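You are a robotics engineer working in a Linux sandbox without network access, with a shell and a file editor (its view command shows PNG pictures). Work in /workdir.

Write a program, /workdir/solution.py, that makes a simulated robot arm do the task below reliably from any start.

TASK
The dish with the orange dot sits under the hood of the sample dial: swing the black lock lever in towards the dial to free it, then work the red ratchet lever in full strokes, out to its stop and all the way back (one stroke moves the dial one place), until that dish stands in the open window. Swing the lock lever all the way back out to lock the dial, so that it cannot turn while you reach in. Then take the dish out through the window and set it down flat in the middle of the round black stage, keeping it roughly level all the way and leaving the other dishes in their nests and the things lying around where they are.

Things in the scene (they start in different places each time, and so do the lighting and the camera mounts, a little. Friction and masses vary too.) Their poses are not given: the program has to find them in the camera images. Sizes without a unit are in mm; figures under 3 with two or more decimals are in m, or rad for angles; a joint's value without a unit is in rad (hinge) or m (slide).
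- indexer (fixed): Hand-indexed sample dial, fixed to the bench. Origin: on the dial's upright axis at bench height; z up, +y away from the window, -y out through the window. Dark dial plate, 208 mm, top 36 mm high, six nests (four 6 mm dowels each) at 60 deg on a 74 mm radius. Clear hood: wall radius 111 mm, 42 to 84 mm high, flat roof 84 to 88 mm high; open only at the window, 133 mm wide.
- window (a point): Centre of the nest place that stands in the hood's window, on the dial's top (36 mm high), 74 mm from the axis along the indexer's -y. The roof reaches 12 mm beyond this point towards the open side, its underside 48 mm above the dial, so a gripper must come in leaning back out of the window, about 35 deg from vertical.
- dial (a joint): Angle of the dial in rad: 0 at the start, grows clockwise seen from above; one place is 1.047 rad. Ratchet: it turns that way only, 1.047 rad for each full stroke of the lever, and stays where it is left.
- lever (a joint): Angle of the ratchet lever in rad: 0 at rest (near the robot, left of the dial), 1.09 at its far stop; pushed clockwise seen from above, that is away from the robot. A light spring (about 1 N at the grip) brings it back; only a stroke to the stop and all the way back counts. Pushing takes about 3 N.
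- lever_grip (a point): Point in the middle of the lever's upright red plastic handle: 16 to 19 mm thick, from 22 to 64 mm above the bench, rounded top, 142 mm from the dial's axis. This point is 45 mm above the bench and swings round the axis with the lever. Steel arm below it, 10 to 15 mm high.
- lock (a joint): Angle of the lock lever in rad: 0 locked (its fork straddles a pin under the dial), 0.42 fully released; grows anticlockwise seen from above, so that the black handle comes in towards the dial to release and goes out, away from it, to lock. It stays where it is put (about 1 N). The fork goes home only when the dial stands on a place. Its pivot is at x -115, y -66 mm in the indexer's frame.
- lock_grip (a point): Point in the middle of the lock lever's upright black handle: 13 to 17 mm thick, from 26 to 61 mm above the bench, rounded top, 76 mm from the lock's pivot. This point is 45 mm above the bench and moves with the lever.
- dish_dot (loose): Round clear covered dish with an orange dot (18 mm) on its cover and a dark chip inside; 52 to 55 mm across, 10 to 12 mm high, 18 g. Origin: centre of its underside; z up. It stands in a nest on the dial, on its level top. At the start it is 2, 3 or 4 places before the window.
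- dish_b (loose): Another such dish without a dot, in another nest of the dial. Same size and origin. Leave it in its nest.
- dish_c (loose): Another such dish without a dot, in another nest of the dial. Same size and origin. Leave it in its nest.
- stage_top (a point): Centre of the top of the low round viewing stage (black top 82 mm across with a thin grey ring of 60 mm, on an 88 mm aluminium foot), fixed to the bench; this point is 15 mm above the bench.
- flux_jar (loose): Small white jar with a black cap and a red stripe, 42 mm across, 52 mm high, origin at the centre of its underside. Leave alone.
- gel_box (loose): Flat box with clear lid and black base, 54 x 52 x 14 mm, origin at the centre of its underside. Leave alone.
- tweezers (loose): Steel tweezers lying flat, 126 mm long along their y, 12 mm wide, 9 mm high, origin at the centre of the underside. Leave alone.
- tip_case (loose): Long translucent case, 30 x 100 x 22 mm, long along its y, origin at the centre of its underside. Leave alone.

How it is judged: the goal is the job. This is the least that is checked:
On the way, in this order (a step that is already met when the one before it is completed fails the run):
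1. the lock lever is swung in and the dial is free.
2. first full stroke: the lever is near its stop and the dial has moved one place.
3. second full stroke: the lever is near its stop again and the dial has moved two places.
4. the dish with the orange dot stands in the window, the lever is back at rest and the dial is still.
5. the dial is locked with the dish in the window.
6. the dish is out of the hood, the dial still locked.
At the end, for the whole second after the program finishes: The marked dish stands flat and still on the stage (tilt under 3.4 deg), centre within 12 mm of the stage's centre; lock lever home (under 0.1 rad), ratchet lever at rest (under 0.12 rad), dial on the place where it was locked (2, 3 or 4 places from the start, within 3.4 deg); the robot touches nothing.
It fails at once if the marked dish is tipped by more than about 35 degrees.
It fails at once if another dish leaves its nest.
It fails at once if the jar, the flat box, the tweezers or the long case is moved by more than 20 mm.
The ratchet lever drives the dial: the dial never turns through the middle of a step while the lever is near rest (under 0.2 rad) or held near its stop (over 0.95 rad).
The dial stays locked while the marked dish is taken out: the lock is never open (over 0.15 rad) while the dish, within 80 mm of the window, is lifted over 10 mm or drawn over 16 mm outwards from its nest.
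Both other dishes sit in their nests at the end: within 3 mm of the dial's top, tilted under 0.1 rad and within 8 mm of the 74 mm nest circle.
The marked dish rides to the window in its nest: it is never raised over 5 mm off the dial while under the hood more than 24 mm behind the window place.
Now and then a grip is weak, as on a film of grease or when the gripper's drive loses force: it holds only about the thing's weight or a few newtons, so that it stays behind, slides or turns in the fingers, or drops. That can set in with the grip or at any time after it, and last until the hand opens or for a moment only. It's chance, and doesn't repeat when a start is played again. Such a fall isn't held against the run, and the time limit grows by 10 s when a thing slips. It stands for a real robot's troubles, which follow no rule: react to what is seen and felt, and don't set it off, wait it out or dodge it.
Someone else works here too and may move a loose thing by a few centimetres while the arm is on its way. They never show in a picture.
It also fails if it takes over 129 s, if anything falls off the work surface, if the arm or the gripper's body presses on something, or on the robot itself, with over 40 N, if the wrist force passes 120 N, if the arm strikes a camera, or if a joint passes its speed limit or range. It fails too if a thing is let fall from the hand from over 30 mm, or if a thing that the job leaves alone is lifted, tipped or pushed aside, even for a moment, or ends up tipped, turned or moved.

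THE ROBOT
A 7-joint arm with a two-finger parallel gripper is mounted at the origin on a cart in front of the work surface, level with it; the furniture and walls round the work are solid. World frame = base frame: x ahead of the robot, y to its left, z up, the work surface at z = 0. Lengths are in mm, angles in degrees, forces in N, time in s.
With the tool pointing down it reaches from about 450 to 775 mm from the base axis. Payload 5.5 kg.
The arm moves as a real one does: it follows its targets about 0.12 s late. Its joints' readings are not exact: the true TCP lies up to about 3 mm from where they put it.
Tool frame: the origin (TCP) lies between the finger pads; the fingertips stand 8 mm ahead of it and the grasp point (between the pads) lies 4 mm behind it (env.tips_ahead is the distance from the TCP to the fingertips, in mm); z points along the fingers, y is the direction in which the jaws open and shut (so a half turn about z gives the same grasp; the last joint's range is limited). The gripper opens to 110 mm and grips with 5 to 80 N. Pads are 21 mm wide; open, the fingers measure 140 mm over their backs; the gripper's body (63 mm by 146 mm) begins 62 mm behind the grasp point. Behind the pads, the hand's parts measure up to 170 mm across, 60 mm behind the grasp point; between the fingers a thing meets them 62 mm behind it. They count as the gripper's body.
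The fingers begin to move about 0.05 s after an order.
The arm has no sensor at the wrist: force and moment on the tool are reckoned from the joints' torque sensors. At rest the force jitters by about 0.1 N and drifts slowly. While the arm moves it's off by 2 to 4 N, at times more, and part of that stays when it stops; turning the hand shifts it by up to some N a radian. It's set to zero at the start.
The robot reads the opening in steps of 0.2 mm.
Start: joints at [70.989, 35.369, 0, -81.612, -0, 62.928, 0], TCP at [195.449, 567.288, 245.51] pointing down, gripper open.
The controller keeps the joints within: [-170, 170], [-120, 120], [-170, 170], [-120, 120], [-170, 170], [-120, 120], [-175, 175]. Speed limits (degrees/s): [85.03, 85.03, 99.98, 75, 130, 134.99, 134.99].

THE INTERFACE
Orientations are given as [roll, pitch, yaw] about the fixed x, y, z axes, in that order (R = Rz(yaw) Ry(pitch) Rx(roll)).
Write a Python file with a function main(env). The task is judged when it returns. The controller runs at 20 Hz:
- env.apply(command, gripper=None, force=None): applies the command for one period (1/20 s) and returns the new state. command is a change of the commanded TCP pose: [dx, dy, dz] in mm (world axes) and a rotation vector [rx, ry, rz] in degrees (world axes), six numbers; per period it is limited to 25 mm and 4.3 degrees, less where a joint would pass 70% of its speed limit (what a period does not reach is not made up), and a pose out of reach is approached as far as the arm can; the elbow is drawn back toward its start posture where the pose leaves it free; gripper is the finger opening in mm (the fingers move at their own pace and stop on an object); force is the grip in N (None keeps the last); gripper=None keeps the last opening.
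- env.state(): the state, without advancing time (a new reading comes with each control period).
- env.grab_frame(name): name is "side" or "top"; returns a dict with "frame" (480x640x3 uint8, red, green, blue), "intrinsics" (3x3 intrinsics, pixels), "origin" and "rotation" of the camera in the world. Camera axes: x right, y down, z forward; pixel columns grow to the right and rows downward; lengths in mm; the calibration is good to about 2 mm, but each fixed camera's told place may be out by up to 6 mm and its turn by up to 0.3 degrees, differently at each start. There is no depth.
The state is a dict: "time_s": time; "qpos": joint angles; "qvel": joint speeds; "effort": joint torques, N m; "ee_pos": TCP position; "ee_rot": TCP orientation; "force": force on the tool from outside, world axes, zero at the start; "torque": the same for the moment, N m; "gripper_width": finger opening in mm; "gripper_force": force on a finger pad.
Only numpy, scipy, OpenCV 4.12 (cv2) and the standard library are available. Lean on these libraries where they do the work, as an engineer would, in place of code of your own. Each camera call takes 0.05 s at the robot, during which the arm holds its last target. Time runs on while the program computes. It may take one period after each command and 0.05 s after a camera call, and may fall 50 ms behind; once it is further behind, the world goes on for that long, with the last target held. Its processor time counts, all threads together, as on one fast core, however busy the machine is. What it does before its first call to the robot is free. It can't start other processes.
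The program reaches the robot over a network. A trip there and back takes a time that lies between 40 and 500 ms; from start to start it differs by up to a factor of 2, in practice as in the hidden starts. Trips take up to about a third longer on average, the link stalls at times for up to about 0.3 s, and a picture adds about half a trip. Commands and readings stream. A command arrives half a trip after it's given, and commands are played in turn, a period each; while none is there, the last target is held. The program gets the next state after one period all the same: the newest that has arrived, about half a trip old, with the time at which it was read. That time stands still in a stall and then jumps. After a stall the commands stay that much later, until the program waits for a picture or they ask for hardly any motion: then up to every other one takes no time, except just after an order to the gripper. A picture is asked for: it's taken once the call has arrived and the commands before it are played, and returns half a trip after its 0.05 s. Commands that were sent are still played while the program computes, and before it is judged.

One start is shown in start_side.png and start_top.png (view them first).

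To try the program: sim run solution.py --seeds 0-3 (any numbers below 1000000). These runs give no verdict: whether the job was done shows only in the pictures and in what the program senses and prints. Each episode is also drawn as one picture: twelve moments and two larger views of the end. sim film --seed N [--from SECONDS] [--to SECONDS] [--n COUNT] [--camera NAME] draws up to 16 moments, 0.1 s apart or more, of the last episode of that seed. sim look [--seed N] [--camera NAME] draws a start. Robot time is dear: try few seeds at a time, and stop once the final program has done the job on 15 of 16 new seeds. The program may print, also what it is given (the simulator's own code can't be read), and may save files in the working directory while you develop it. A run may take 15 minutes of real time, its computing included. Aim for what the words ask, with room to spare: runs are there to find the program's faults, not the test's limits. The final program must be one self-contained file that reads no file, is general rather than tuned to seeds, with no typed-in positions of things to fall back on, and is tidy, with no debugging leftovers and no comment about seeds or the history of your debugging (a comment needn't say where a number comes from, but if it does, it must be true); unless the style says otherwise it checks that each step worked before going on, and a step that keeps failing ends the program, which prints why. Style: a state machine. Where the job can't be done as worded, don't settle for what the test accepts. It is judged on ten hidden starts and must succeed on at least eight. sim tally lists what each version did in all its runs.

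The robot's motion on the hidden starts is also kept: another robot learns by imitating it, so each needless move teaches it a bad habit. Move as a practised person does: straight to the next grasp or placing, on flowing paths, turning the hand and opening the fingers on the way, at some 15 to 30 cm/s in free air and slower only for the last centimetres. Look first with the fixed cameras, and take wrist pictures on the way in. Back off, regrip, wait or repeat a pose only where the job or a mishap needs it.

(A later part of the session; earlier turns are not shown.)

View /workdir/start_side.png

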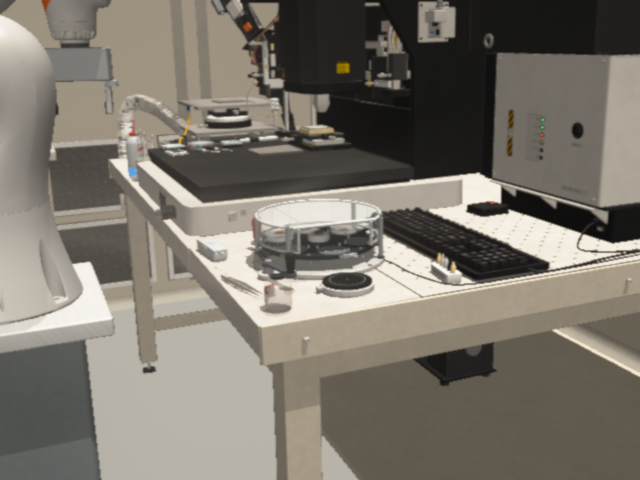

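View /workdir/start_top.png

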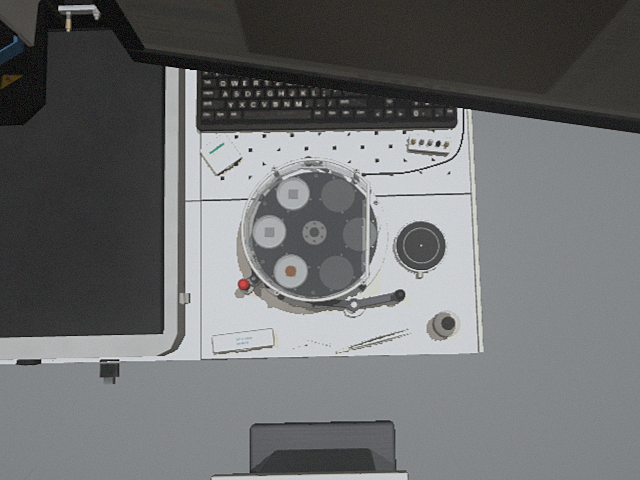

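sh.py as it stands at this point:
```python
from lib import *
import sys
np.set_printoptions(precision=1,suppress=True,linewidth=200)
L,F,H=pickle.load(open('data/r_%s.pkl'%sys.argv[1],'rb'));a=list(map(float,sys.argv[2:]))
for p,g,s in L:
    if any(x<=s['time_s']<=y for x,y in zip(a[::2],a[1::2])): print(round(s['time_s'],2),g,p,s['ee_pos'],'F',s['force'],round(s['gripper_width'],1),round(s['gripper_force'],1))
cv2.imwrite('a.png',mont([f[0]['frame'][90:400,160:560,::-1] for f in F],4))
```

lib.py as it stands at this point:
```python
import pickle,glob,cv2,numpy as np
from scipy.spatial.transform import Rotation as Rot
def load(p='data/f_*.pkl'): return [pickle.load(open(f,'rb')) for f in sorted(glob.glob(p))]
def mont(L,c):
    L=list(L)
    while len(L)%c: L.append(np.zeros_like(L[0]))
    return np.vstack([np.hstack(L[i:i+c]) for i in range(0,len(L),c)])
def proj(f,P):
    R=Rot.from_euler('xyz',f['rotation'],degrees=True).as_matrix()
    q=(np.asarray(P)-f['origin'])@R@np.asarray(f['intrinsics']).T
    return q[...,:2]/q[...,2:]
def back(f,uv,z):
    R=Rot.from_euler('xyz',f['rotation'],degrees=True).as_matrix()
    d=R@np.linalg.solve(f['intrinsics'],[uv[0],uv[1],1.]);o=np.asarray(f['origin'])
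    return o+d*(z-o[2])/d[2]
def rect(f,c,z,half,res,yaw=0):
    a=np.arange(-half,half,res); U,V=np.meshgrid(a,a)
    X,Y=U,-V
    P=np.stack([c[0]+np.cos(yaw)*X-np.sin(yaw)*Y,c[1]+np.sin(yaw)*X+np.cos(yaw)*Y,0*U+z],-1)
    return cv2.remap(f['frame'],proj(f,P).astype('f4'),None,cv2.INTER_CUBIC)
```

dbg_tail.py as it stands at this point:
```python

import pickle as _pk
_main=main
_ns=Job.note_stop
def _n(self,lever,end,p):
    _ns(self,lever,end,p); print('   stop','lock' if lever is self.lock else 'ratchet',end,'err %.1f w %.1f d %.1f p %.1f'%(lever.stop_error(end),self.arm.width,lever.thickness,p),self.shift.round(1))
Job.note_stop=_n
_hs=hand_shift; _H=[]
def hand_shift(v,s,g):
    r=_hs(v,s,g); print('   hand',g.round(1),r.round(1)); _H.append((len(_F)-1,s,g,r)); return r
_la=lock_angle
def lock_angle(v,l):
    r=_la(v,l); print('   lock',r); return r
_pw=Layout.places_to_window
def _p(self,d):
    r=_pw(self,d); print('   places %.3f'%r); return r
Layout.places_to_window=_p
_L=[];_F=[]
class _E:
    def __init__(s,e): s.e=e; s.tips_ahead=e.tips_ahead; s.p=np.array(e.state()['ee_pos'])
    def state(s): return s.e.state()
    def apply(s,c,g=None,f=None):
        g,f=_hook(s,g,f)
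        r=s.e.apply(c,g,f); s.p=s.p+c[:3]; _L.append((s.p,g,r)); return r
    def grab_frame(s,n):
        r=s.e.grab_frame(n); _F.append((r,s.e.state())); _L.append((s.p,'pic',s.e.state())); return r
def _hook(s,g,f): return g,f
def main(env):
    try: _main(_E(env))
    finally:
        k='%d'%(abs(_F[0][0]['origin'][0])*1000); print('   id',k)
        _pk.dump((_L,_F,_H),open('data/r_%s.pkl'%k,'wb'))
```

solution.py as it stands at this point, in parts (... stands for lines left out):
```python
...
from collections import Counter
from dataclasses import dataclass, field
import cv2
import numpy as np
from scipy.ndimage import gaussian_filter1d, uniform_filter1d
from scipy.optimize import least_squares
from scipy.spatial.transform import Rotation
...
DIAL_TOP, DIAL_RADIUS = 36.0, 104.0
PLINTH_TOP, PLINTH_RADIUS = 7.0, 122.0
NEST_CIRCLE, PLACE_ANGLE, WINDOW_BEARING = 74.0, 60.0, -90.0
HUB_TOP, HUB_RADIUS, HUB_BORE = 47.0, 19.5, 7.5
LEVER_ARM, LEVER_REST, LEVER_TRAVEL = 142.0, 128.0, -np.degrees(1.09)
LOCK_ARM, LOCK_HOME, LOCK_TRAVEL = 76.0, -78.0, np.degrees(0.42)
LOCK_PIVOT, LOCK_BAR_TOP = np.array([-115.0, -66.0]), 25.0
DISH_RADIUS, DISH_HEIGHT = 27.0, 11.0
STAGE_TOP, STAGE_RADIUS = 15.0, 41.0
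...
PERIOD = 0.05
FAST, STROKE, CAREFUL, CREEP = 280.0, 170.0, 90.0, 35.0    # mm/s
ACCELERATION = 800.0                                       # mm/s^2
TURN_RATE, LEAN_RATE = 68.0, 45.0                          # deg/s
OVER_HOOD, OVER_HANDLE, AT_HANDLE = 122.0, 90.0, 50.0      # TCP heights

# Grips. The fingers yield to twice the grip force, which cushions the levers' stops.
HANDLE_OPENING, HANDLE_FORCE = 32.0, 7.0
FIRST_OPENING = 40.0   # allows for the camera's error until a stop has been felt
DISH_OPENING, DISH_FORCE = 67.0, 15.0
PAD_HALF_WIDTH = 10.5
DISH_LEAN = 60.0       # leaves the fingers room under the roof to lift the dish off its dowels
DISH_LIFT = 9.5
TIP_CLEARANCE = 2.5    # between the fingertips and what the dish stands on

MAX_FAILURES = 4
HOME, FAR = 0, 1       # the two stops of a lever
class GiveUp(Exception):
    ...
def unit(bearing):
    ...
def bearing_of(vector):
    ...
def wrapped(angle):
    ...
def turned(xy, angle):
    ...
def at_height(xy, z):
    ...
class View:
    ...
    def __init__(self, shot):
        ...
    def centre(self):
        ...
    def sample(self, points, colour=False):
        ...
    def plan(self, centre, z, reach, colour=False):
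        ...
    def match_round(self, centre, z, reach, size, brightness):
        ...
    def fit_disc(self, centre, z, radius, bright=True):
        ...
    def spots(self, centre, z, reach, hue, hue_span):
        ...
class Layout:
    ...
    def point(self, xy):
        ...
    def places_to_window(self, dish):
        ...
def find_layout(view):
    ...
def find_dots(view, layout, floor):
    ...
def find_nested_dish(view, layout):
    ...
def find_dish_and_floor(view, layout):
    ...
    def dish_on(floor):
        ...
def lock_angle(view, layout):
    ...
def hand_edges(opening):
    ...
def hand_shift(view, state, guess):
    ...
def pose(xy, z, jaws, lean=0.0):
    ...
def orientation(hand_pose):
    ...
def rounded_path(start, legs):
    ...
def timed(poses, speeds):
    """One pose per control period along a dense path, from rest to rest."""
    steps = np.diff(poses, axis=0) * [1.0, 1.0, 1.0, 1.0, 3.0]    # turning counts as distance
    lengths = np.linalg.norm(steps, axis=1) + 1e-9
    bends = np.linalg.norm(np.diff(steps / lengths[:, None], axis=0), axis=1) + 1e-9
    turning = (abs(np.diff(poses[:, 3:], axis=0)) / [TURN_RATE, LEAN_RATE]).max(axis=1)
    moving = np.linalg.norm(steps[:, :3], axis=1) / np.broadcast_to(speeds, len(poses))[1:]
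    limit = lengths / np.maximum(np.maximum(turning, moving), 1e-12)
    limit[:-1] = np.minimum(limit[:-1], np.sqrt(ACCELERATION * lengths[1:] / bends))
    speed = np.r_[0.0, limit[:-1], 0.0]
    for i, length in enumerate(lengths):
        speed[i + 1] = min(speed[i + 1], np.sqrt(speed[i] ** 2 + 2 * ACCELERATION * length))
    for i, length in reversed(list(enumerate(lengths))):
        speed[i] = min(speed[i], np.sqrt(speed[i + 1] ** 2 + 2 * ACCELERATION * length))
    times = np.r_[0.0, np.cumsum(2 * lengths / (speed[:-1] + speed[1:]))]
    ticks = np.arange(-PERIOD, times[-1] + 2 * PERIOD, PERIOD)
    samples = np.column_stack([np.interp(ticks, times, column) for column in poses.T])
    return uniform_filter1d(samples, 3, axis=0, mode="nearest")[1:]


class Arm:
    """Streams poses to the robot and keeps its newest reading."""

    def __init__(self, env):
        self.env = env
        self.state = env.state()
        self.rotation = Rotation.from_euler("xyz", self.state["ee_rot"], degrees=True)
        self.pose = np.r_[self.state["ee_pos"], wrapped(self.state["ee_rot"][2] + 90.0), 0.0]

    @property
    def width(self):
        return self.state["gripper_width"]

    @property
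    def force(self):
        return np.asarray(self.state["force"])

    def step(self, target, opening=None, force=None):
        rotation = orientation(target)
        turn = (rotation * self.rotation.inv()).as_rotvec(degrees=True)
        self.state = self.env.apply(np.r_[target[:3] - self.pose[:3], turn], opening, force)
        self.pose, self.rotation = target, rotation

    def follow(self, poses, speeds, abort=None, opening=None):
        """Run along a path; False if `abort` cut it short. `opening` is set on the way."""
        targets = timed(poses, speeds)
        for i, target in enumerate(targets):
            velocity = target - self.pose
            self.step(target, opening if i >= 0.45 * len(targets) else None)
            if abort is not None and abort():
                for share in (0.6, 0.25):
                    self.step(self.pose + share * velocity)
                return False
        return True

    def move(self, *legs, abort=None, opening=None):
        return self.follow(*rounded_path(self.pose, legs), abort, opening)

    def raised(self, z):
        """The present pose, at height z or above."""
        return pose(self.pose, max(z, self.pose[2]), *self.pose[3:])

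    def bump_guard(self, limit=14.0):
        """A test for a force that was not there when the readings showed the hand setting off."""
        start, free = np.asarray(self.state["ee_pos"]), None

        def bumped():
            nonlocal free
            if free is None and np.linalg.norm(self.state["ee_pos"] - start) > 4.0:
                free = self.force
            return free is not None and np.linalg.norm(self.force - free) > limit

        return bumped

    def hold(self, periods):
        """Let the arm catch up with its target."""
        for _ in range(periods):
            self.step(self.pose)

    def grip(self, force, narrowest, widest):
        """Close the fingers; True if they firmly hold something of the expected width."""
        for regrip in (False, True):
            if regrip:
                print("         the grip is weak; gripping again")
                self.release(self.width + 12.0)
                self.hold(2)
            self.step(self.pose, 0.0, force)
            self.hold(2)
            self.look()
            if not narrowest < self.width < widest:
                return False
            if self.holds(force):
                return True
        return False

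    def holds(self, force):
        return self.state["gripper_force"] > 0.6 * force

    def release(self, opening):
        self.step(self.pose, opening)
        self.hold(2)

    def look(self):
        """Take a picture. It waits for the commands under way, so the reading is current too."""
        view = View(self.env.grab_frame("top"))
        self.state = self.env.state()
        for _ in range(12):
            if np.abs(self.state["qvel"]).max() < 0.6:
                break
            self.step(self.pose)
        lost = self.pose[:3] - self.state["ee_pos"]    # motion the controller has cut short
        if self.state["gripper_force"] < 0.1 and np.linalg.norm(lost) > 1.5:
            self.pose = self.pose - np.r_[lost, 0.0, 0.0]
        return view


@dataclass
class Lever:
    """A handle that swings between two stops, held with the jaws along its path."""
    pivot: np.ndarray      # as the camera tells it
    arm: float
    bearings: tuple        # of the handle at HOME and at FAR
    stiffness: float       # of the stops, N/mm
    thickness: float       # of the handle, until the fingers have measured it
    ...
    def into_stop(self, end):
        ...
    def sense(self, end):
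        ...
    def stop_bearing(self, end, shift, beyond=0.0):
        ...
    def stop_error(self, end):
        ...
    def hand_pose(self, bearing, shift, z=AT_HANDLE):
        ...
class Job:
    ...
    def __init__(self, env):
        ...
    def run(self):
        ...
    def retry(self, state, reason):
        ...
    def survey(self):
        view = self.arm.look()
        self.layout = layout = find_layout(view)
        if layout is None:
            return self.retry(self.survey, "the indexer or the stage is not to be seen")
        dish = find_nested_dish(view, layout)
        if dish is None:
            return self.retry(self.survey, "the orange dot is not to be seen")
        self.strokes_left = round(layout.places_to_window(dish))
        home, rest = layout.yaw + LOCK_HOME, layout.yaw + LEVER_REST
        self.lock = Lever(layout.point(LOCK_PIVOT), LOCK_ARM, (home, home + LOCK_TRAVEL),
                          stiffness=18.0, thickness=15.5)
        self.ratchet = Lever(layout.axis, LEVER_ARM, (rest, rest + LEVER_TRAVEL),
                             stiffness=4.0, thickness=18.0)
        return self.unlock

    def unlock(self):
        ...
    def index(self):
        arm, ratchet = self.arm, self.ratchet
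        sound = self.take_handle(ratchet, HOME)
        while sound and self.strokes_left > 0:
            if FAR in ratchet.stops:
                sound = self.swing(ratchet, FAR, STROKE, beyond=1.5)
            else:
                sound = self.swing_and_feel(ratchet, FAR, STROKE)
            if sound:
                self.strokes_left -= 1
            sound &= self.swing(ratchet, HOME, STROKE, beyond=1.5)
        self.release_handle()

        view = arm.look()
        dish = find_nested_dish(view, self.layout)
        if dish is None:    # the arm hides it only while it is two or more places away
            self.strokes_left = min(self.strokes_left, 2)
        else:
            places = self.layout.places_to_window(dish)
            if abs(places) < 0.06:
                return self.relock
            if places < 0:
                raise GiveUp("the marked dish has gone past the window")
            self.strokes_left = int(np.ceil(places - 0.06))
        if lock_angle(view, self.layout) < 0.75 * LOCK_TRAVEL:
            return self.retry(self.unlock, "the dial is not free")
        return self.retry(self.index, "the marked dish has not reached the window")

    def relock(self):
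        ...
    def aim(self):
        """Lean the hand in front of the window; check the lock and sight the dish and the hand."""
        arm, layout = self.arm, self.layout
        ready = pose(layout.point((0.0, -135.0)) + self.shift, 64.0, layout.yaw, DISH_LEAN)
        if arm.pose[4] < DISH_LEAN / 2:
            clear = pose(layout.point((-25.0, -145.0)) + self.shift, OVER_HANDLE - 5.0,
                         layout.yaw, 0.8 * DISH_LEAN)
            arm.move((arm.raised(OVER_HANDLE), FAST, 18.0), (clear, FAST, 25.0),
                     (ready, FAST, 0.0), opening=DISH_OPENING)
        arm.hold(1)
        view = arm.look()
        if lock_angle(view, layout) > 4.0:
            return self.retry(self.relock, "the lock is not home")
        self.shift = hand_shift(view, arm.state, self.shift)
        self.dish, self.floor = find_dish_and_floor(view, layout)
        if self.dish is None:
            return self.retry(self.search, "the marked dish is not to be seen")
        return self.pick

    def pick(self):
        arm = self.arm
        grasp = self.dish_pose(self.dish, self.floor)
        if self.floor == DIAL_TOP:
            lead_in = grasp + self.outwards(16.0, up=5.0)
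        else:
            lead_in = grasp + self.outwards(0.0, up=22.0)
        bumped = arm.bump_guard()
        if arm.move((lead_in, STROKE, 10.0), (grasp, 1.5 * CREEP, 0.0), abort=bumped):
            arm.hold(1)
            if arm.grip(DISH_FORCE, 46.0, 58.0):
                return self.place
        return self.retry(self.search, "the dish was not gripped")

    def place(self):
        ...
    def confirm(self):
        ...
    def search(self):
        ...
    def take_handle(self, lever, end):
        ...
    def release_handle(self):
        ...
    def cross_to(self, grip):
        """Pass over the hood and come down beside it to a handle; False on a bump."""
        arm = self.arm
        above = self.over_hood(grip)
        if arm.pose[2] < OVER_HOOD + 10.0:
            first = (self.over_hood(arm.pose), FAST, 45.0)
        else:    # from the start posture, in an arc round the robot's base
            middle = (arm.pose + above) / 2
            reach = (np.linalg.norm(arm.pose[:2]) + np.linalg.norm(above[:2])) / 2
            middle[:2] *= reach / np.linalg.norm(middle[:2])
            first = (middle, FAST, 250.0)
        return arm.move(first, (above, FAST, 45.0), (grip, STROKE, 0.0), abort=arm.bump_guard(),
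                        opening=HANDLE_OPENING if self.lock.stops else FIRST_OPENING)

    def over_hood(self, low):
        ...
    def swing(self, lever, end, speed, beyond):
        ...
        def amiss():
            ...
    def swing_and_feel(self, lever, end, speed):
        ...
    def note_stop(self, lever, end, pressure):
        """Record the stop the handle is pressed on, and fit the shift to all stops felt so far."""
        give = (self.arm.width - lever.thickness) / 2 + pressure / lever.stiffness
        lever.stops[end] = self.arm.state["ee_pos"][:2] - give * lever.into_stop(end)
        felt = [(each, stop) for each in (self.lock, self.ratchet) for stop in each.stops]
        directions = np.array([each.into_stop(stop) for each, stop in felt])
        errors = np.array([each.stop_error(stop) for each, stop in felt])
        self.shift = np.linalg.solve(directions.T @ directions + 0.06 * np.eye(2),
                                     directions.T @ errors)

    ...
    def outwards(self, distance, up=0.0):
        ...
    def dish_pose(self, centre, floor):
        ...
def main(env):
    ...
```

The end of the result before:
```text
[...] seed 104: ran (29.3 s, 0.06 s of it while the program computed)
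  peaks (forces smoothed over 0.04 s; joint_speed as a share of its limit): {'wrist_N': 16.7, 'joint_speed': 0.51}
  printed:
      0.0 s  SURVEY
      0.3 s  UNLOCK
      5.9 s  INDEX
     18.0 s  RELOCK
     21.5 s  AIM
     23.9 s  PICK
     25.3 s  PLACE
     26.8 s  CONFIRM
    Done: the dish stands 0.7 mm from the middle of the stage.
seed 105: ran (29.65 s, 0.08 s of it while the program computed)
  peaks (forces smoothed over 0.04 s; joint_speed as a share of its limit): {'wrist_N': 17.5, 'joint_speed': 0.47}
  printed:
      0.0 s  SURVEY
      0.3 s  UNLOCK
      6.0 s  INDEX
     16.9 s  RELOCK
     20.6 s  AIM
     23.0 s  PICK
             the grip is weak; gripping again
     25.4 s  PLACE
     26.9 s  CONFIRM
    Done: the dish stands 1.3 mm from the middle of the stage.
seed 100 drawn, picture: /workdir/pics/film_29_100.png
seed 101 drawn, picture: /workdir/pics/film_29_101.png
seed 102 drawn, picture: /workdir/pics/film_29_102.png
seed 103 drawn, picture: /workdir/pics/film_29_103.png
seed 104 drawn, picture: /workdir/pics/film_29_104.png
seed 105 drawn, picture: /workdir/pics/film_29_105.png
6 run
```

```bash
cd /workdir; cat solution.py dbg_tail.py > dbg.py; sim run dbg.py --seeds 103 | tee o.txt; python3 sh.py $(awk '/ id /{print $2}' o.txt) 6.1 9.2
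```

```text
seed 103: ran (33.22 s, 0.06 s of it while the program computed)
  peaks (forces smoothed over 0.04 s; joint_speed as a share of its limit): {'wrist_N': 17.58, 'joint_speed': 0.56}
  printed:
      0.0 s  SURVEY
       places 2.999
      0.4 s  UNLOCK
       stop lock 1 err -7.7 w 32.7 d 15.5 p 14.0 [-5.8 -4.3]
      6.2 s  INDEX
       stop ratchet 1 err 5.9 w 23.0 d 18.1 p 14.0 [  0.3 -12.1]
       places 0.010
     20.9 s  RELOCK
     24.7 s  AIM
       lock -1.5
       hand [  0.3 -12.1] [  1.8 -12.3]
     27.3 s  PICK
     28.9 s  PLACE
     30.4 s  CONFIRM
    Done: the dish stands 1.3 mm from the middle of the stage.
       id 354594
seed 103 drawn, picture: /workdir/pics/film_30_103.png
1 run
6.12 pic [ 478.6 -145.6   50. ] [ 476.8 -145.6   49.6] F [-18.6   1.    1.2] 32.7 7.2
6.17 40.669999999999995 [ 478.6 -145.6   50. ] [ 476.9 -145.6   49.6] F [-18.5   0.7   1.4] 32.9 7.2
6.2 None [ 478.6 -145.6   50. ] [ 476.9 -145.6   49.6] F [-18.6   0.7   1.3] 32.9 7.2
6.24 None [ 478.6 -145.6   50. ] [ 476.9 -145.6   49.6] F [-18.6   0.6   1.3] 32.9 7.2
6.32 None [ 478.6 -145.6   50.3] [ 476.9 -145.6   49.6] F [-18.5   0.6   1.5] 32.9 7.2
6.37 None [ 478.5 -145.8   51.7] [ 476.9 -145.6   49.6] F [-18.4   0.7   1.4] 32.9 7.2
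6.42 None [ 478.3 -146.1   54.6] [ 476.9 -145.6   49.6] F [-18.7   0.7   1.4] 32.9 7.2
6.47 None [ 478.  -146.7   59.6] [ 476.9 -145.6   49.6] F [-18.5   0.8   1.3] 32.9 7.2
6.53 None [ 477.6 -147.5   66.5] [ 476.9 -145.6   49.6] F [-12.3  -1.1  -0.7] 33.4 4.2
6.58 None [ 477.1 -148.3   75.4] [ 477.9 -145.9   49.8] F [ -7.3 -10.8  -1. ] 38.0 5.6
6.62 None [ 476.5 -148.6   85.4] [ 478.  -146.2   49.9] F [ -8.6 -12.2  -1.2] 39.4 6.1
6.67 None [ 475.7 -147.7   95. ] [ 478.  -146.3   49.9] F [ -9.1 -12.7  -1.7] 40.2 6.4
6.72 None [ 474.9 -145.3  103.2] [ 477.9 -146.4   50. ] F [ -8.5 -12.5  -5.4] 40.4 6.4
6.77 None [ 474.  -141.3  109.6] [ 477.9 -146.5   50.6] F [ -3.5 -11.6  -9.1] 40.4 6.1
6.81 None [ 473.  -135.8  114.7] [ 478.  -146.5   51.8] F [-1.3 -9.4 -8.1] 40.7 5.3
6.87 None [ 471.9 -128.5  118.4] [ 478.  -146.8   54.8] F [-0.5 -7.1 -7.4] 40.7 4.4
6.92 None [ 470.7 -119.   120.7] [ 477.9 -147.    58.8] F [ 0.3 -2.7 -6.3] 40.7 2.2
6.97 None [ 469.4 -107.5  121.7] [ 477.5 -147.4   64.7] F [ 0.7  1.6 -3.7] 40.7 0.4
7.03 None [467.9 -94.5 122. ] [ 477.1 -148.    73.9] F [ 0.3  0.8 -1.6] 40.7 0.0
7.07 None [466.3 -80.7 122. ] [ 476.6 -148.1   81.3] F [ 0.   1.4 -1.6] 40.7 0.0
7.11 None [464.8 -66.8 122. ] [ 476.1 -147.6   88.9] F [-1.2  2.   0.6] 40.7 0.0
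7.17 None [463.2 -52.9 122. ] [ 475.4 -146.1   98.3] F [-0.9 -0.3  0.2] 40.7 0.0
7.22 32.0 [461.7 -39.  122. ] [ 474.5 -142.3  106.1] F [-0.6  0.1 -1. ] 40.7 0.0
7.28 32.0 [460.1 -25.1 122. ] [ 473.6 -137.4  111.6] F [-1.1 -0.1  0.2] 40.7 0.0
7.31 32.0 [458.6 -11.2 122. ] [ 472.9 -133.2  114.6] F [-0.8  0.4  0.7] 40.7 0.0
7.38 32.0 [457.    2.8 122. ] [ 471.4 -122.3  118.8] F [ 0.1 -0.6  1.8] 40.7 0.0
7.42 32.0 [455.4  16.7 122. ] [ 470.4 -113.6  120.3] F [-0.6 -0.   0.4] 40.7 0.0
7.47 32.0 [453.9  30.6 122. ] [ 469.1 -101.7  121.3] F [-0.5  0.1  0.3] 40.7 0.0
7.53 32.0 [452.4  43.9 121.9] [467.4 -86.5 121.8] F [ 0.3  0.7 -0. ] 40.7 0.0
7.57 32.0 [451.1  56.1 121.2] [466.1 -75.2 121.9] F [-0.5  0.4 -1.3] 40.7 0.0
7.62 32.0 [450.1  66.3 119.5] [464.6 -61.4 122. ] F [-0.8  1.8 -0.7] 38.0 0.0
7.67 32.0 [449.4  74.5 116.3] [462.8 -45.3 122. ] F [-2.1 -0.7 -0.8] 33.6 0.0
7.72 32.0 [448.9  80.7 111.9] [461.5 -33.7 122. ] F [-0.1  1.9 -2.1] 32.7 0.0
7.75 32.0 [448.8  85.3 106.1] [460.4 -24.4 122. ] F [ 0.   0.1 -1.3] 32.4 0.0
7.78 32.0 [449.   88.4  98.7] [459.4 -15.2 122. ] F [-0.7  1.2 -1.1] 32.2 0.0
7.87 32.0 [449.4  90.   89.9] [456.8   7.9 122. ] F [-0.8  0.8 -0.9] 31.9 0.0
7.91 32.0 [450.   90.2  80.7] [455.5  19.5 122. ] F [-0.5  0.7 -0.2] 31.9 0.0
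7.97 32.0 [450.6  89.7  71.8] [453.6  37.4 121.8] F [-0.3  1.1 -0.5] 31.9 0.0
8.01 32.0 [451.2  88.9  64.2] [452.6  45.8 121.4] F [-1.9  2.  -0.1] 31.9 0.0
8.07 32.0 [451.7  88.3  57.9] [451.1  60.1 119.8] F [-0.9  2.4  1.1] 31.9 0.0
8.12 32.0 [452.   87.9  53.6] [450.2  68.7 117.5] F [-1.1  2.5  1.5] 31.9 0.0
8.18 32.0 [452.2  87.6  51.2] [449.6  75.9 113.8] F [-1.4  2.2  0.4] 31.9 0.0
8.22 32.0 [452.3  87.5  50.2] [449.3  81.5 108.8] F [-1.6  2.6  1.1] 31.9 0.0
8.27 32.0 [452.3  87.5  50. ] [449.3  85.  103.5] F [-0.9  2.   1. ] 31.9 0.0
8.32 0.0 [452.3  87.5  50. ] [449.5  88.1  94.6] F [-1.4  2.2  0.2] 31.9 0.0
8.38 None [452.3  87.5  50. ] [449.9  89.3  86.1] F [-2.1  1.7 -0.2] 31.9 0.0
8.41 None [452.3  87.5  50. ] [450.2  89.5  80.4] F [-1.   3.1  0.4] 31.9 0.0
9.02 pic [452.3  87.5  50. ] [452.6  87.9  50.2] F [-0.5  7.5  7.2] 18.1 7.0
9.07 None [452.7  87.8  50. ] [452.6  87.9  50.2] F [-0.5  7.8  7.3] 18.1 7.0
9.12 None [453.7  88.6  50. ] [452.6  87.9  50.2] F [-0.8  7.6  7.2] 18.1 7.0
9.16 None [456.   90.3  50. ] [452.6  87.9  50.2] F [-0.7  7.7  7.6] 18.1 7.0
```

```bash
cd /workdir; python3 - <<'E'
s=open('solution.py').read()
def rep(a,b):
    global s
    assert s.count(a)==1,a
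    s=s.replace(a,b)
def between(a,b,new):
    global s
    i=s.index(a);j=s.index(b,i);s=s[:i]+new+s[j:]
between('    """A handle that swings','\n\n# ------','''    """A handle that swings between two stops, held with the jaws roughly along its path."""
    pivot: np.ndarray      # as the camera tells it
    arm: float
    bearings: tuple        # of the handle at HOME and at FAR
    jaws_follow: float     # the share of the lever's turn that the jaws make
    stiffness: float       # of the stops, N/mm
    thickness: float       # of the handle, until the fingers have measured it
    stops: dict = field(default_factory=dict)    # how much further on than told each was felt

    def handle(self, bearing):
        return self.pivot + self.arm * unit(bearing)

    def jaws(self, bearing):
        home = self.bearings[HOME]
        return home % 180.0 - 90.0 + self.jaws_follow * (bearing - home)

    def hand_pose(self, bearing, shift):
        return pose(self.handle(bearing) + shift, AT_HANDLE, self.jaws(bearing))

    def sense(self, end):
        """+1 if the lever turns anticlockwise towards a stop, else -1."""
        return np.sign(self.bearings[end] - self.bearings[1 - end])

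    def into_stop(self, end):
        """The direction in which the jaws press the handle on a stop."""
        axis = unit(self.jaws(self.bearings[end]))
        return axis * np.sign(axis @ unit(self.bearings[end] + 90.0 * self.sense(end)))

    def stop_bearing(self, end, shift, beyond=0.0):
        """Bearing of the handle `beyond` mm past a stop, as felt if it has been."""
        if end in self.stops:
            beyond += self.stops[end] - shift @ self.into_stop(end)
        return self.bearings[end] + self.sense(end) * np.degrees(beyond / self.arm)
''')
rep("stiffness=18.0,","jaws_follow=LOCK_JAWS_FOLLOW, stiffness=18.0,")
rep("stiffness=4.0,","jaws_follow=1.0, stiffness=4.0,")
rep("until a stop has been felt","until the ratchet's stop has been felt\nLOCK_JAWS_FOLLOW = 0.4  # turning less than the lock keeps the leading finger off the hood's roof")
rep("FIRST_OPENING = 40.0   #","FIRST_OPENING = 40.0    #")
rep("if self.lock.stops else","if FAR in self.ratchet.stops else")
rep('''        lever.stops[end] = self.arm.state["ee_pos"][:2] - give * lever.into_stop(end)
''','''        past_told = self.arm.state["ee_pos"][:2] - lever.handle(lever.bearings[end])
        lever.stops[end] = past_told @ lever.into_stop(end) - give
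''')
rep("each.stop_error(stop)","each.stops[stop]")
rep('''        sound = self.take_handle(ratchet, HOME)
''','''        if not self.take_handle(ratchet, HOME):
            self.release_handle()
            return self.retry(self.index, "the ratchet's handle was not gripped")
        sound = True
''')
between("        if arm.pose[4] < DISH_LEAN / 2","        arm.hold(1)",'''        clear = pose(layout.point((-25.0, -145.0)) + self.shift, OVER_HANDLE - 5.0,
                     layout.yaw, 0.8 * DISH_LEAN)
        arm.move((arm.raised(OVER_HANDLE), FAST, 18.0), (clear, FAST, 25.0), (ready, FAST, 0.0),
                 opening=DISH_OPENING)
''')
for n,d in dict(survey="Find the indexer, the stage and the marked dish.",unlock="Swing the lock lever in to its stop.",index="Work the ratchet in full strokes, then see that the dish stands in the window.",relock="Swing the lock lever out to its stop.",pick="Slide the fingers past the dish's sides and grip it.",place="Lift the dish off its dowels, draw it out level and set it on the stage.").items():
    rep("    def %s(self):\n"%n,'    def %s(self):\n        """%s"""\n'%(n,d))
open('solution.py','w').write(s)
E
sed -i 's/lever.stop_error(end)/lever.stops[end]/' dbg_tail.py; awk 'length>100' solution.py; python3 -m pyflakes solution.py; cat solution.py dbg_tail.py > dbg.py; sim run dbg.py --seeds 103,3; python3 sh.py 354594 6.0 7.3
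```

```text
seed 103: ran (33.15 s)
  peaks (forces smoothed over 0.04 s; joint_speed as a share of its limit): {'wrist_N': 16.98, 'joint_speed': 0.56}
  printed:
      0.0 s  SURVEY
       places 2.999
      0.4 s  UNLOCK
       stop lock 1 err -4.7 w 27.1 d 15.5 p 14.0 [-4.1 -1.7]
      6.2 s  INDEX
       stop ratchet 1 err 6.1 w 23.2 d 17.9 p 14.0 [  0.5 -11.6]
       places 0.009
     20.9 s  RELOCK
     24.7 s  AIM
       lock -1.5
       hand [  0.5 -11.6] [  2.  -13.4]
     27.2 s  PICK
     28.8 s  PLACE
     30.3 s  CONFIRM
    Done: the dish stands 1.4 mm from the middle of the stage.
       id 354594
seed 3: ran (29.15 s, 0.08 s of it while the program computed)
  peaks (forces smoothed over 0.04 s; joint_speed as a share of its limit): {'wrist_N': 17.66, 'joint_speed': 0.59}
  printed:
      0.0 s  SURVEY
       places 1.998
      0.4 s  UNLOCK
       stop lock 0 err -1.4 w 16.2 d 16.2 p 9.1 [1.2 0.3]
       stop lock 1 err 2.0 w 17.2 d 16.2 p 14.0 [1.3 1.1]
      6.4 s  INDEX
       stop ratchet 0 err -4.6 w 18.1 d 18.1 p 8.4 [0.4 5.4]
       stop ratchet 1 err 0.1 w 22.7 d 18.1 p 14.0 [1.3 3.7]
       places 0.011
     16.8 s  RELOCK
     20.5 s  AIM
       lock -0.5
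       hand [1.3 3.7] [1.5 3.4]
     23.1 s  PICK
     24.7 s  PLACE
     26.3 s  CONFIRM
    Done: the dish stands 1.0 mm from the middle of the stage.
       id 369797
seed 3 drawn, picture: /workdir/pics/film_32_3.png
seed 103 drawn, picture: /workdir/pics/film_32_103.png
2 run
6.1 pic [ 478.6 -145.6   50. ] [ 477.7 -146.3   49.9] F [-11.4 -10.    2.5] 27.1 6.3
6.15 35.104 [ 478.6 -145.6   50. ] [ 477.7 -146.3   49.9] F [-11.6 -10.    2.5] 27.3 6.3
6.2 None [ 478.6 -145.6   50. ] [ 477.7 -146.3   49.8] F [-11.5 -10.2   2.5] 27.3 6.3
6.22 None [ 478.6 -145.6   50. ] [ 477.7 -146.3   49.8] F [-11.7 -10.2   2.7] 27.3 6.3
6.3 None [ 478.6 -145.6   50.3] [ 477.7 -146.3   49.8] F [-11.6 -10.2   2.5] 27.3 6.3
6.34 None [ 478.5 -145.8   51.7] [ 477.7 -146.3   49.9] F [-11.4 -10.2   2.3] 27.3 6.3
6.39 None [ 478.3 -146.1   54.6] [ 477.7 -146.3   49.9] F [-11.4 -10.2   2.4] 27.3 6.3
6.45 None [ 478.  -146.7   59.6] [ 477.7 -146.3   49.9] F [-11.4 -10.2   2.6] 27.3 6.3
6.5 None [ 477.6 -147.4   66.5] [ 477.7 -146.3   49.9] F [-8.7 -4.1  0. ] 27.8 3.3
6.55 None [ 477.1 -148.3   75.4] [ 478.3 -145.9   49.9] F [-0.8  0.5  0.2] 32.4 0.0
6.6 None [ 476.5 -148.6   85.4] [ 478.5 -145.7   50. ] F [-1.4 -0.5  0. ] 34.1 0.0
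6.64 None [ 475.7 -147.7   95. ] [ 478.6 -145.6   50. ] F [-1.4 -0.3  0.1] 34.8 0.0
6.69 None [ 474.9 -145.3  103.2] [ 478.5 -145.6   50.2] F [-1.7 -0.6 -0.6] 35.1 0.0
6.74 None [ 474.1 -141.3  109.6] [ 478.5 -145.7   50.8] F [-1.1 -0.1 -1.5] 35.1 0.0
6.79 None [ 473.1 -135.8  114.7] [ 478.3 -145.9   52.3] F [-0.1  0.9 -1.6] 35.1 0.0
6.83 None [ 472.1 -128.5  118.4] [ 478.2 -146.1   54.4] F [ 0.5  0.9 -2.4] 35.1 0.0
6.89 None [ 471.  -119.   120.7] [ 477.9 -146.6   59.3] F [-0.1  1.5 -1.5] 35.1 0.0
6.94 None [ 469.7 -107.5  121.7] [ 477.6 -147.2   65.1] F [ 0.1  0.8 -3.6] 35.1 0.0
7.0 None [468.3 -94.5 122. ] [ 477.1 -147.9   74. ] F [ 0.2  1.8 -2.8] 35.1 0.0
7.04 None [466.9 -80.7 122. ] [ 476.7 -148.1   81.4] F [-0.5 -0.2 -0.6] 35.1 0.0
7.09 None [465.5 -66.8 122. ] [ 476.  -147.5   90.4] F [-1.1  1.1  0.9] 35.1 0.0
7.13 None [464.  -52.8 122. ] [ 475.6 -146.2   97.1] F [0.8 0.1 0.4] 35.1 0.0
7.19 40.0 [462.6 -38.9 122. ] [ 474.7 -142.9  105.1] F [ 0.6 -0.  -0.6] 35.1 0.0
7.25 40.0 [461.1 -25.  122. ] [ 473.7 -137.4  111.6] F [ 0.  -0.4 -0.2] 35.1 0.0
7.28 40.0 [459.7 -11.1 122. ] [ 473.1 -133.2  114.6] F [-0.3 -1.2  1.1] 35.1 0.0
```

```bash
cd /workdir; sed -i 's/HOME, STROKE, beyond=1.5/HOME, STROKE, beyond=2.0/' solution.py; sim run solution.py --seeds 200-207 | grep -vE ' s  [A-Z]+$' | sed 's/(forces.*limit)//'
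```

```text
seed 200: ran (28.15 s, 0.06 s of it while the program computed)
  peaks : {'wrist_N': 17.26, 'joint_speed': 0.48}
  printed:
    Done: the dish stands 0.9 mm from the middle of the stage.
seed 201: ran (30.15 s, 0.07 s of it while the program computed)
  peaks : {'wrist_N': 17.44, 'joint_speed': 0.57}
  printed:
    Done: the dish stands 1.4 mm from the middle of the stage.
seed 202: ran (31.87 s, 0.07 s of it while the program computed)
  peaks : {'wrist_N': 17.33, 'joint_speed': 0.52}
  printed:
    Done: the dish stands 1.3 mm from the middle of the stage.
seed 203: ran (33.83 s, 0.06 s of it while the program computed)
  peaks : {'wrist_N': 17.03, 'joint_speed': 0.55}
  printed:
    Done: the dish stands 2.7 mm from the middle of the stage.
seed 204: ran (33.56 s, 0.07 s of it while the program computed)
  peaks : {'wrist_N': 17.57, 'joint_speed': 0.47}
  printed:
             the grip is weak; gripping again
    Done: the dish stands 1.6 mm from the middle of the stage.
seed 205: ran (26.69 s, 0.07 s of it while the program computed)
  peaks : {'wrist_N': 17.29, 'joint_speed': 0.48}
  printed:
    Done: the dish stands 1.4 mm from the middle of the stage.
seed 206: ran (27.49 s, 0.06 s of it while the program computed)
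  peaks : {'wrist_N': 20.9, 'joint_speed': 0.5}
  printed:
    Done: the dish stands 1.3 mm from the middle of the stage.
seed 207: ran (30.34 s, 0.07 s of it while the program computed)
  peaks : {'wrist_N': 17.84, 'joint_speed': 0.49}
  printed:
    Done: the dish stands 0.9 mm from the middle of the stage.
seed 200 drawn, picture: /workdir/pics/film_40_200.png
seed 201 drawn, picture: /workdir/pics/film_40_201.png
seed 202 drawn, picture: /workdir/pics/film_40_202.png
seed 203 drawn, picture: /workdir/pics/film_40_203.png
seed 204 drawn, picture: /workdir/pics/film_40_204.png
seed 205 drawn, picture: /workdir/pics/film_40_205.png
seed 206 drawn, picture: /workdir/pics/film_40_206.png
seed 207 drawn, picture: /workdir/pics/film_40_207.png
8 run
```

```bash
cd /workdir; ls pics | grep -E '_2(0[89]|1[0-5])\.png' || sim run solution.py --seeds 208-215 | grep -vE ' s  [A-Z]+$|drawn' | sed 's/(forces.*limit)//'; sim tally; cat > v7.py <<'E'
from lib import *
I=[cv2.imread(sorted(glob.glob('pics/film_*_%d.png'%k))[-1]) for k in range(200,216)]
cv2.imwrite('a.png',mont([cv2.resize(i[765:1025,150:500],None,fx=1.3,fy=1.3) for i in I],4))
cv2.imwrite('b.png',mont([np.hstack([cv2.resize(i[80:160,75:205],None,fx=2,fy=2,interpolation=cv2.INTER_CUBIC),i[835:995,750:1010]]) for i in I],3))
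E
python3 v7.py
```

View /workdir/a.png

View /workdir/b.png

```text
seed 208: ran (33.56 s, 0.08 s of it while the program computed)
  peaks : {'wrist_N': 17.3, 'joint_speed': 0.6}
  printed:
    Done: the dish stands 1.0 mm from the middle of the stage.
seed 209: ran (30.92 s, 0.07 s of it while the program computed)
  peaks : {'wrist_N': 17.55, 'joint_speed': 0.49}
  printed:
    Done: the dish stands 0.8 mm from the middle of the stage.
seed 210: ran (28.34 s, 0.07 s of it while the program computed)
  peaks : {'wrist_N': 17.82, 'joint_speed': 0.51}
  printed:
    Done: the dish stands 1.1 mm from the middle of the stage.
seed 211: ran (26.0 s, 0.07 s of it while the program computed)
  peaks : {'wrist_N': 17.44, 'joint_speed': 0.5}
  printed:
    Done: the dish stands 1.2 mm from the middle of the stage.
seed 212: ran (34.3 s, 0.12 s of it while the program computed)
  peaks : {'wrist_N': 17.46, 'joint_speed': 0.52}
  printed:
             the orange dot is not to be seen; trying again
    Done: the dish stands 4.7 mm from the middle of the stage.
seed 213: ran (29.71 s, 0.05 s of it while the program computed)
  peaks : {'wrist_N': 16.92, 'joint_speed': 0.48}
  printed:
    Done: the dish stands 0.9 mm from the middle of the stage.
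seed 214: ran (26.18 s, 0.09 s of it while the program computed)
  peaks : {'wrist_N': 17.02, 'joint_speed': 0.53}
  printed:
    Done: the dish stands 1.0 mm from the middle of the stage.
seed 215: ran (34.81 s, 0.07 s of it while the program computed)
  peaks : {'wrist_N': 16.83, 'joint_speed': 0.68}
  printed:
    Done: the dish stands 1.2 mm from the middle of the stage.
8 run
version 1, probe.py: 8 runs, on seeds 0-7; peak wrist force 0 N, highest fall 0 mm, largest shift of a thing to be left alone 0 mm
version 2, exp1.py: 1 runs, on seeds 5; peak wrist force 42 N, highest fall 0 mm, largest shift of a thing to be left alone 0 mm
version 3, dbg.py: 2 runs, on seeds 0-1; peak wrist force 18 N, highest fall 0 mm, largest shift of a thing to be left alone 0 mm
version 4, dbg.py: 4 runs, on seeds 1-4; peak wrist force 71 N, highest fall 0 mm, largest shift of a thing to be left alone 0 mm
version 5, dbg.py: 4 runs, on seeds 1,3,6-7; peak wrist force 18 N, highest fall 0 mm, largest shift of a thing to be left alone 0 mm
version 6, drop.py: 3 runs, on seeds 0,2,5; peak wrist force 23 N, highest fall 16 mm, largest shift of a thing to be left alone 0 mm
version 7, drop.py: 1 runs, on seeds 4; peak wrist force 18 N, highest fall 0 mm, largest shift of a thing to be left alone 0 mm
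version 8, solution.py: 6 runs, on seeds 100-105; peak wrist force 18 N, highest fall 0 mm, largest shift of a thing to be left alone 0 mm
version 9, dbg.py: 1 runs, on seeds 103; peak wrist force 18 N, highest fall 0 mm, largest shift of a thing to be left alone 0 mm
version 10, dbg.py: 2 runs, on seeds 3,103; peak wrist force 18 N, highest fall 0 mm, largest shift of a thing to be left alone 0 mm
version 11, solution.py as it stands: 16 runs, on seeds 200-215; peak wrist force 21 N, highest fall 0 mm, largest shift of a thing to be left alone 0 mm
```

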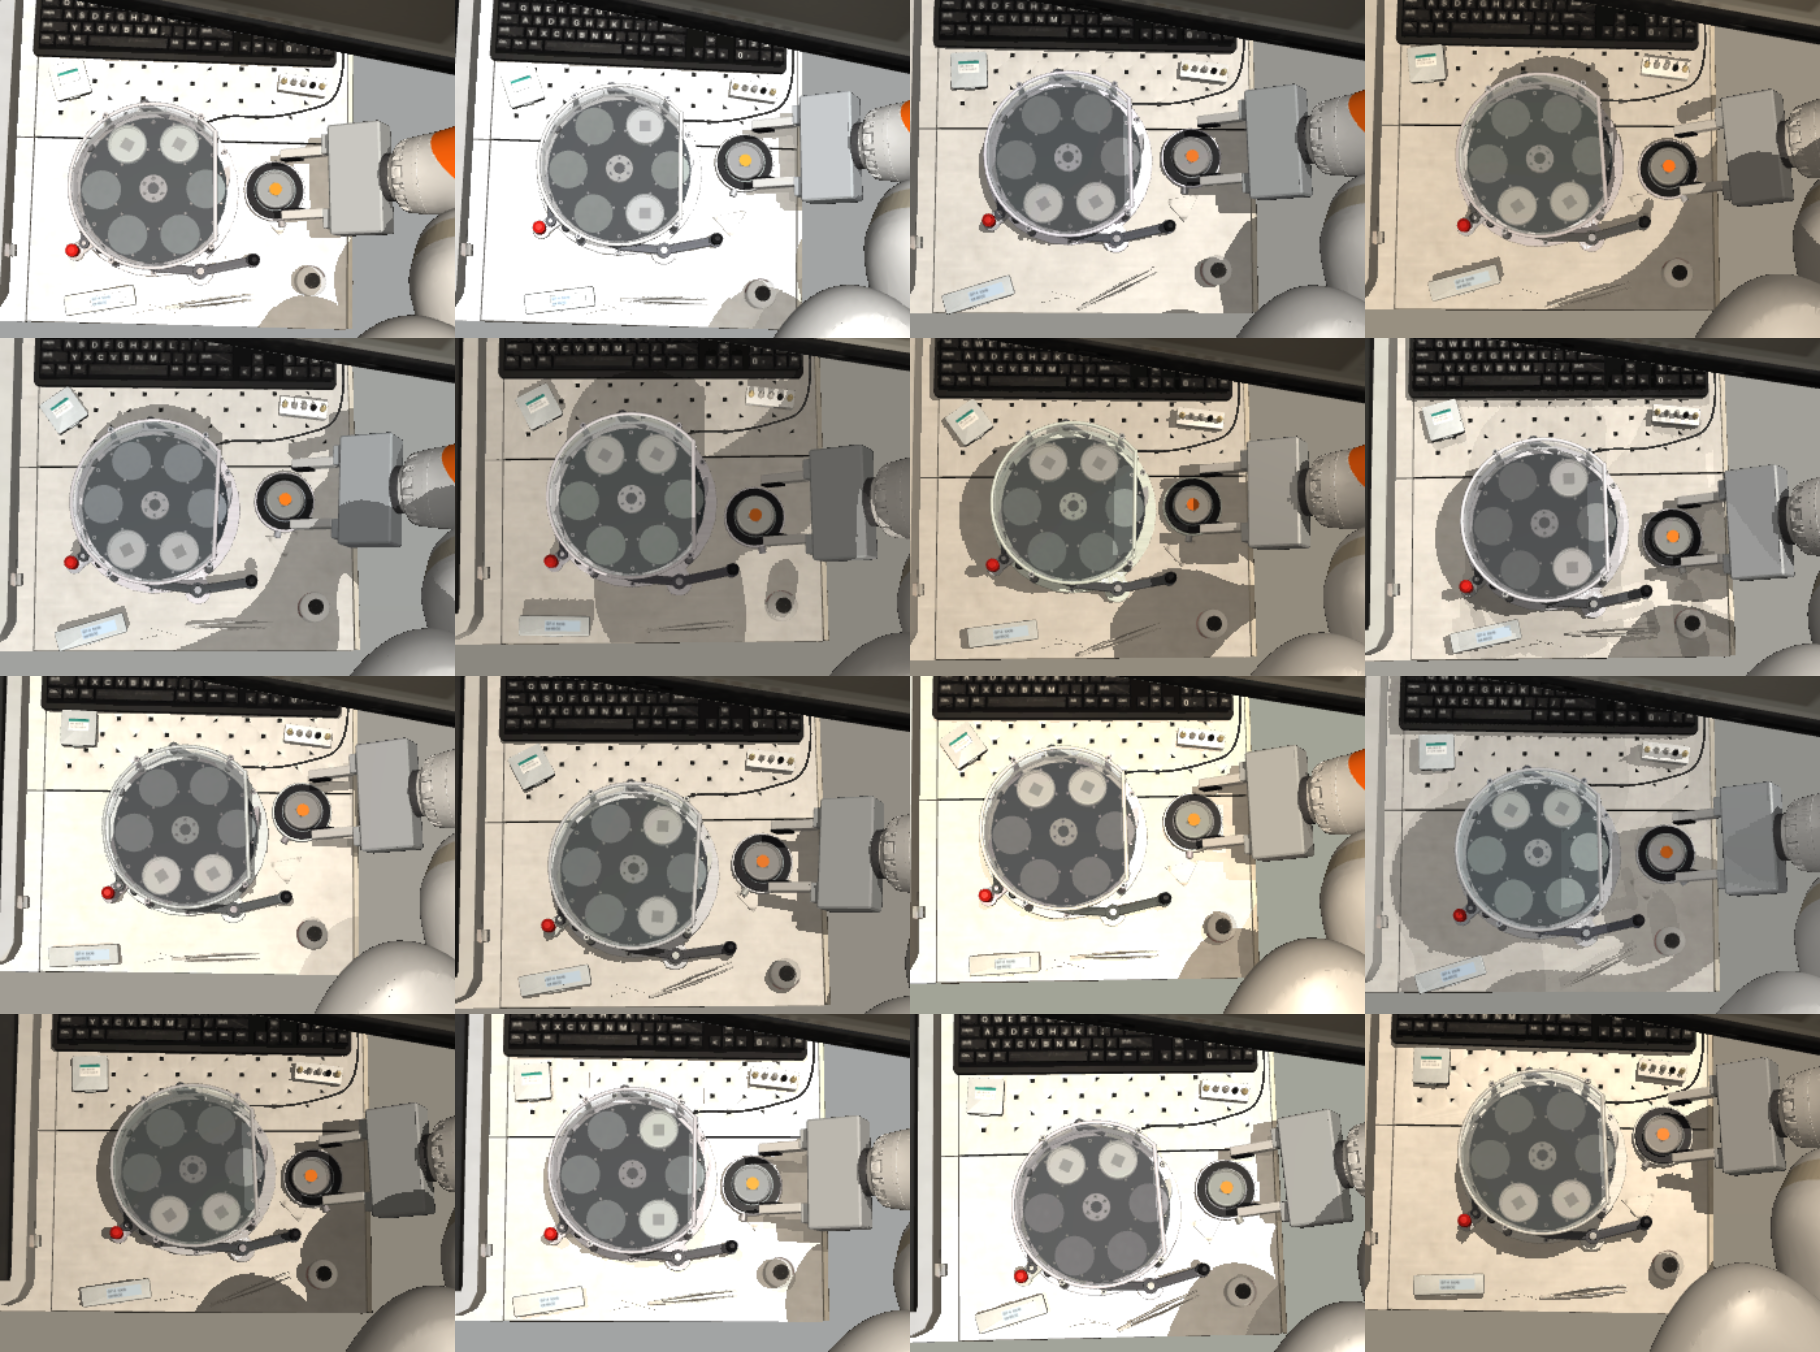

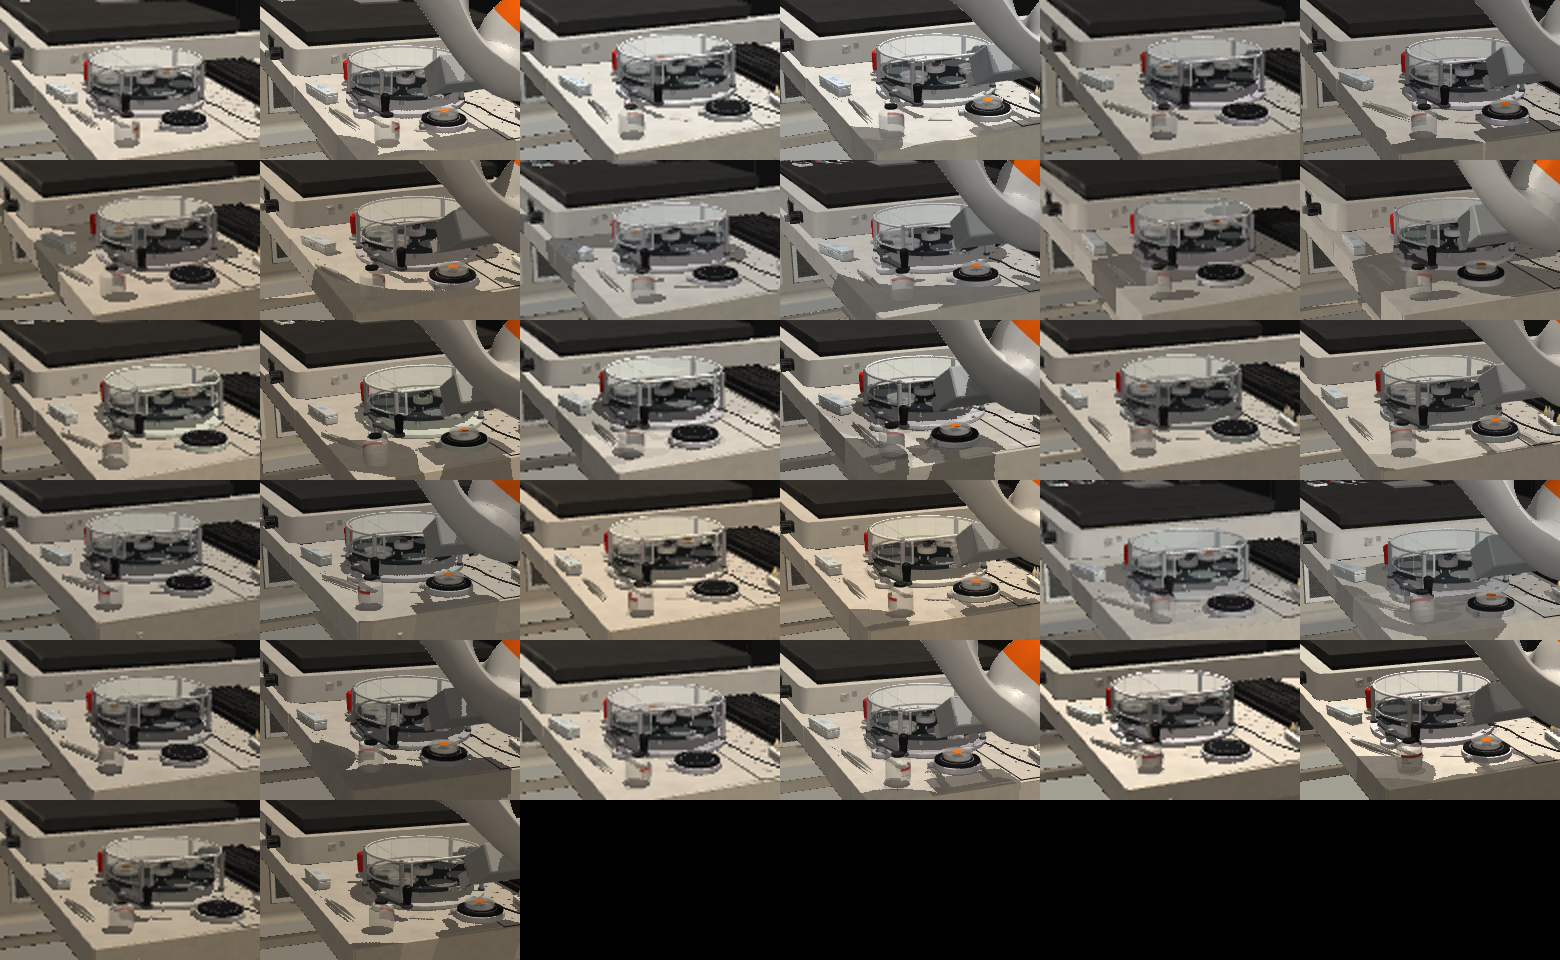

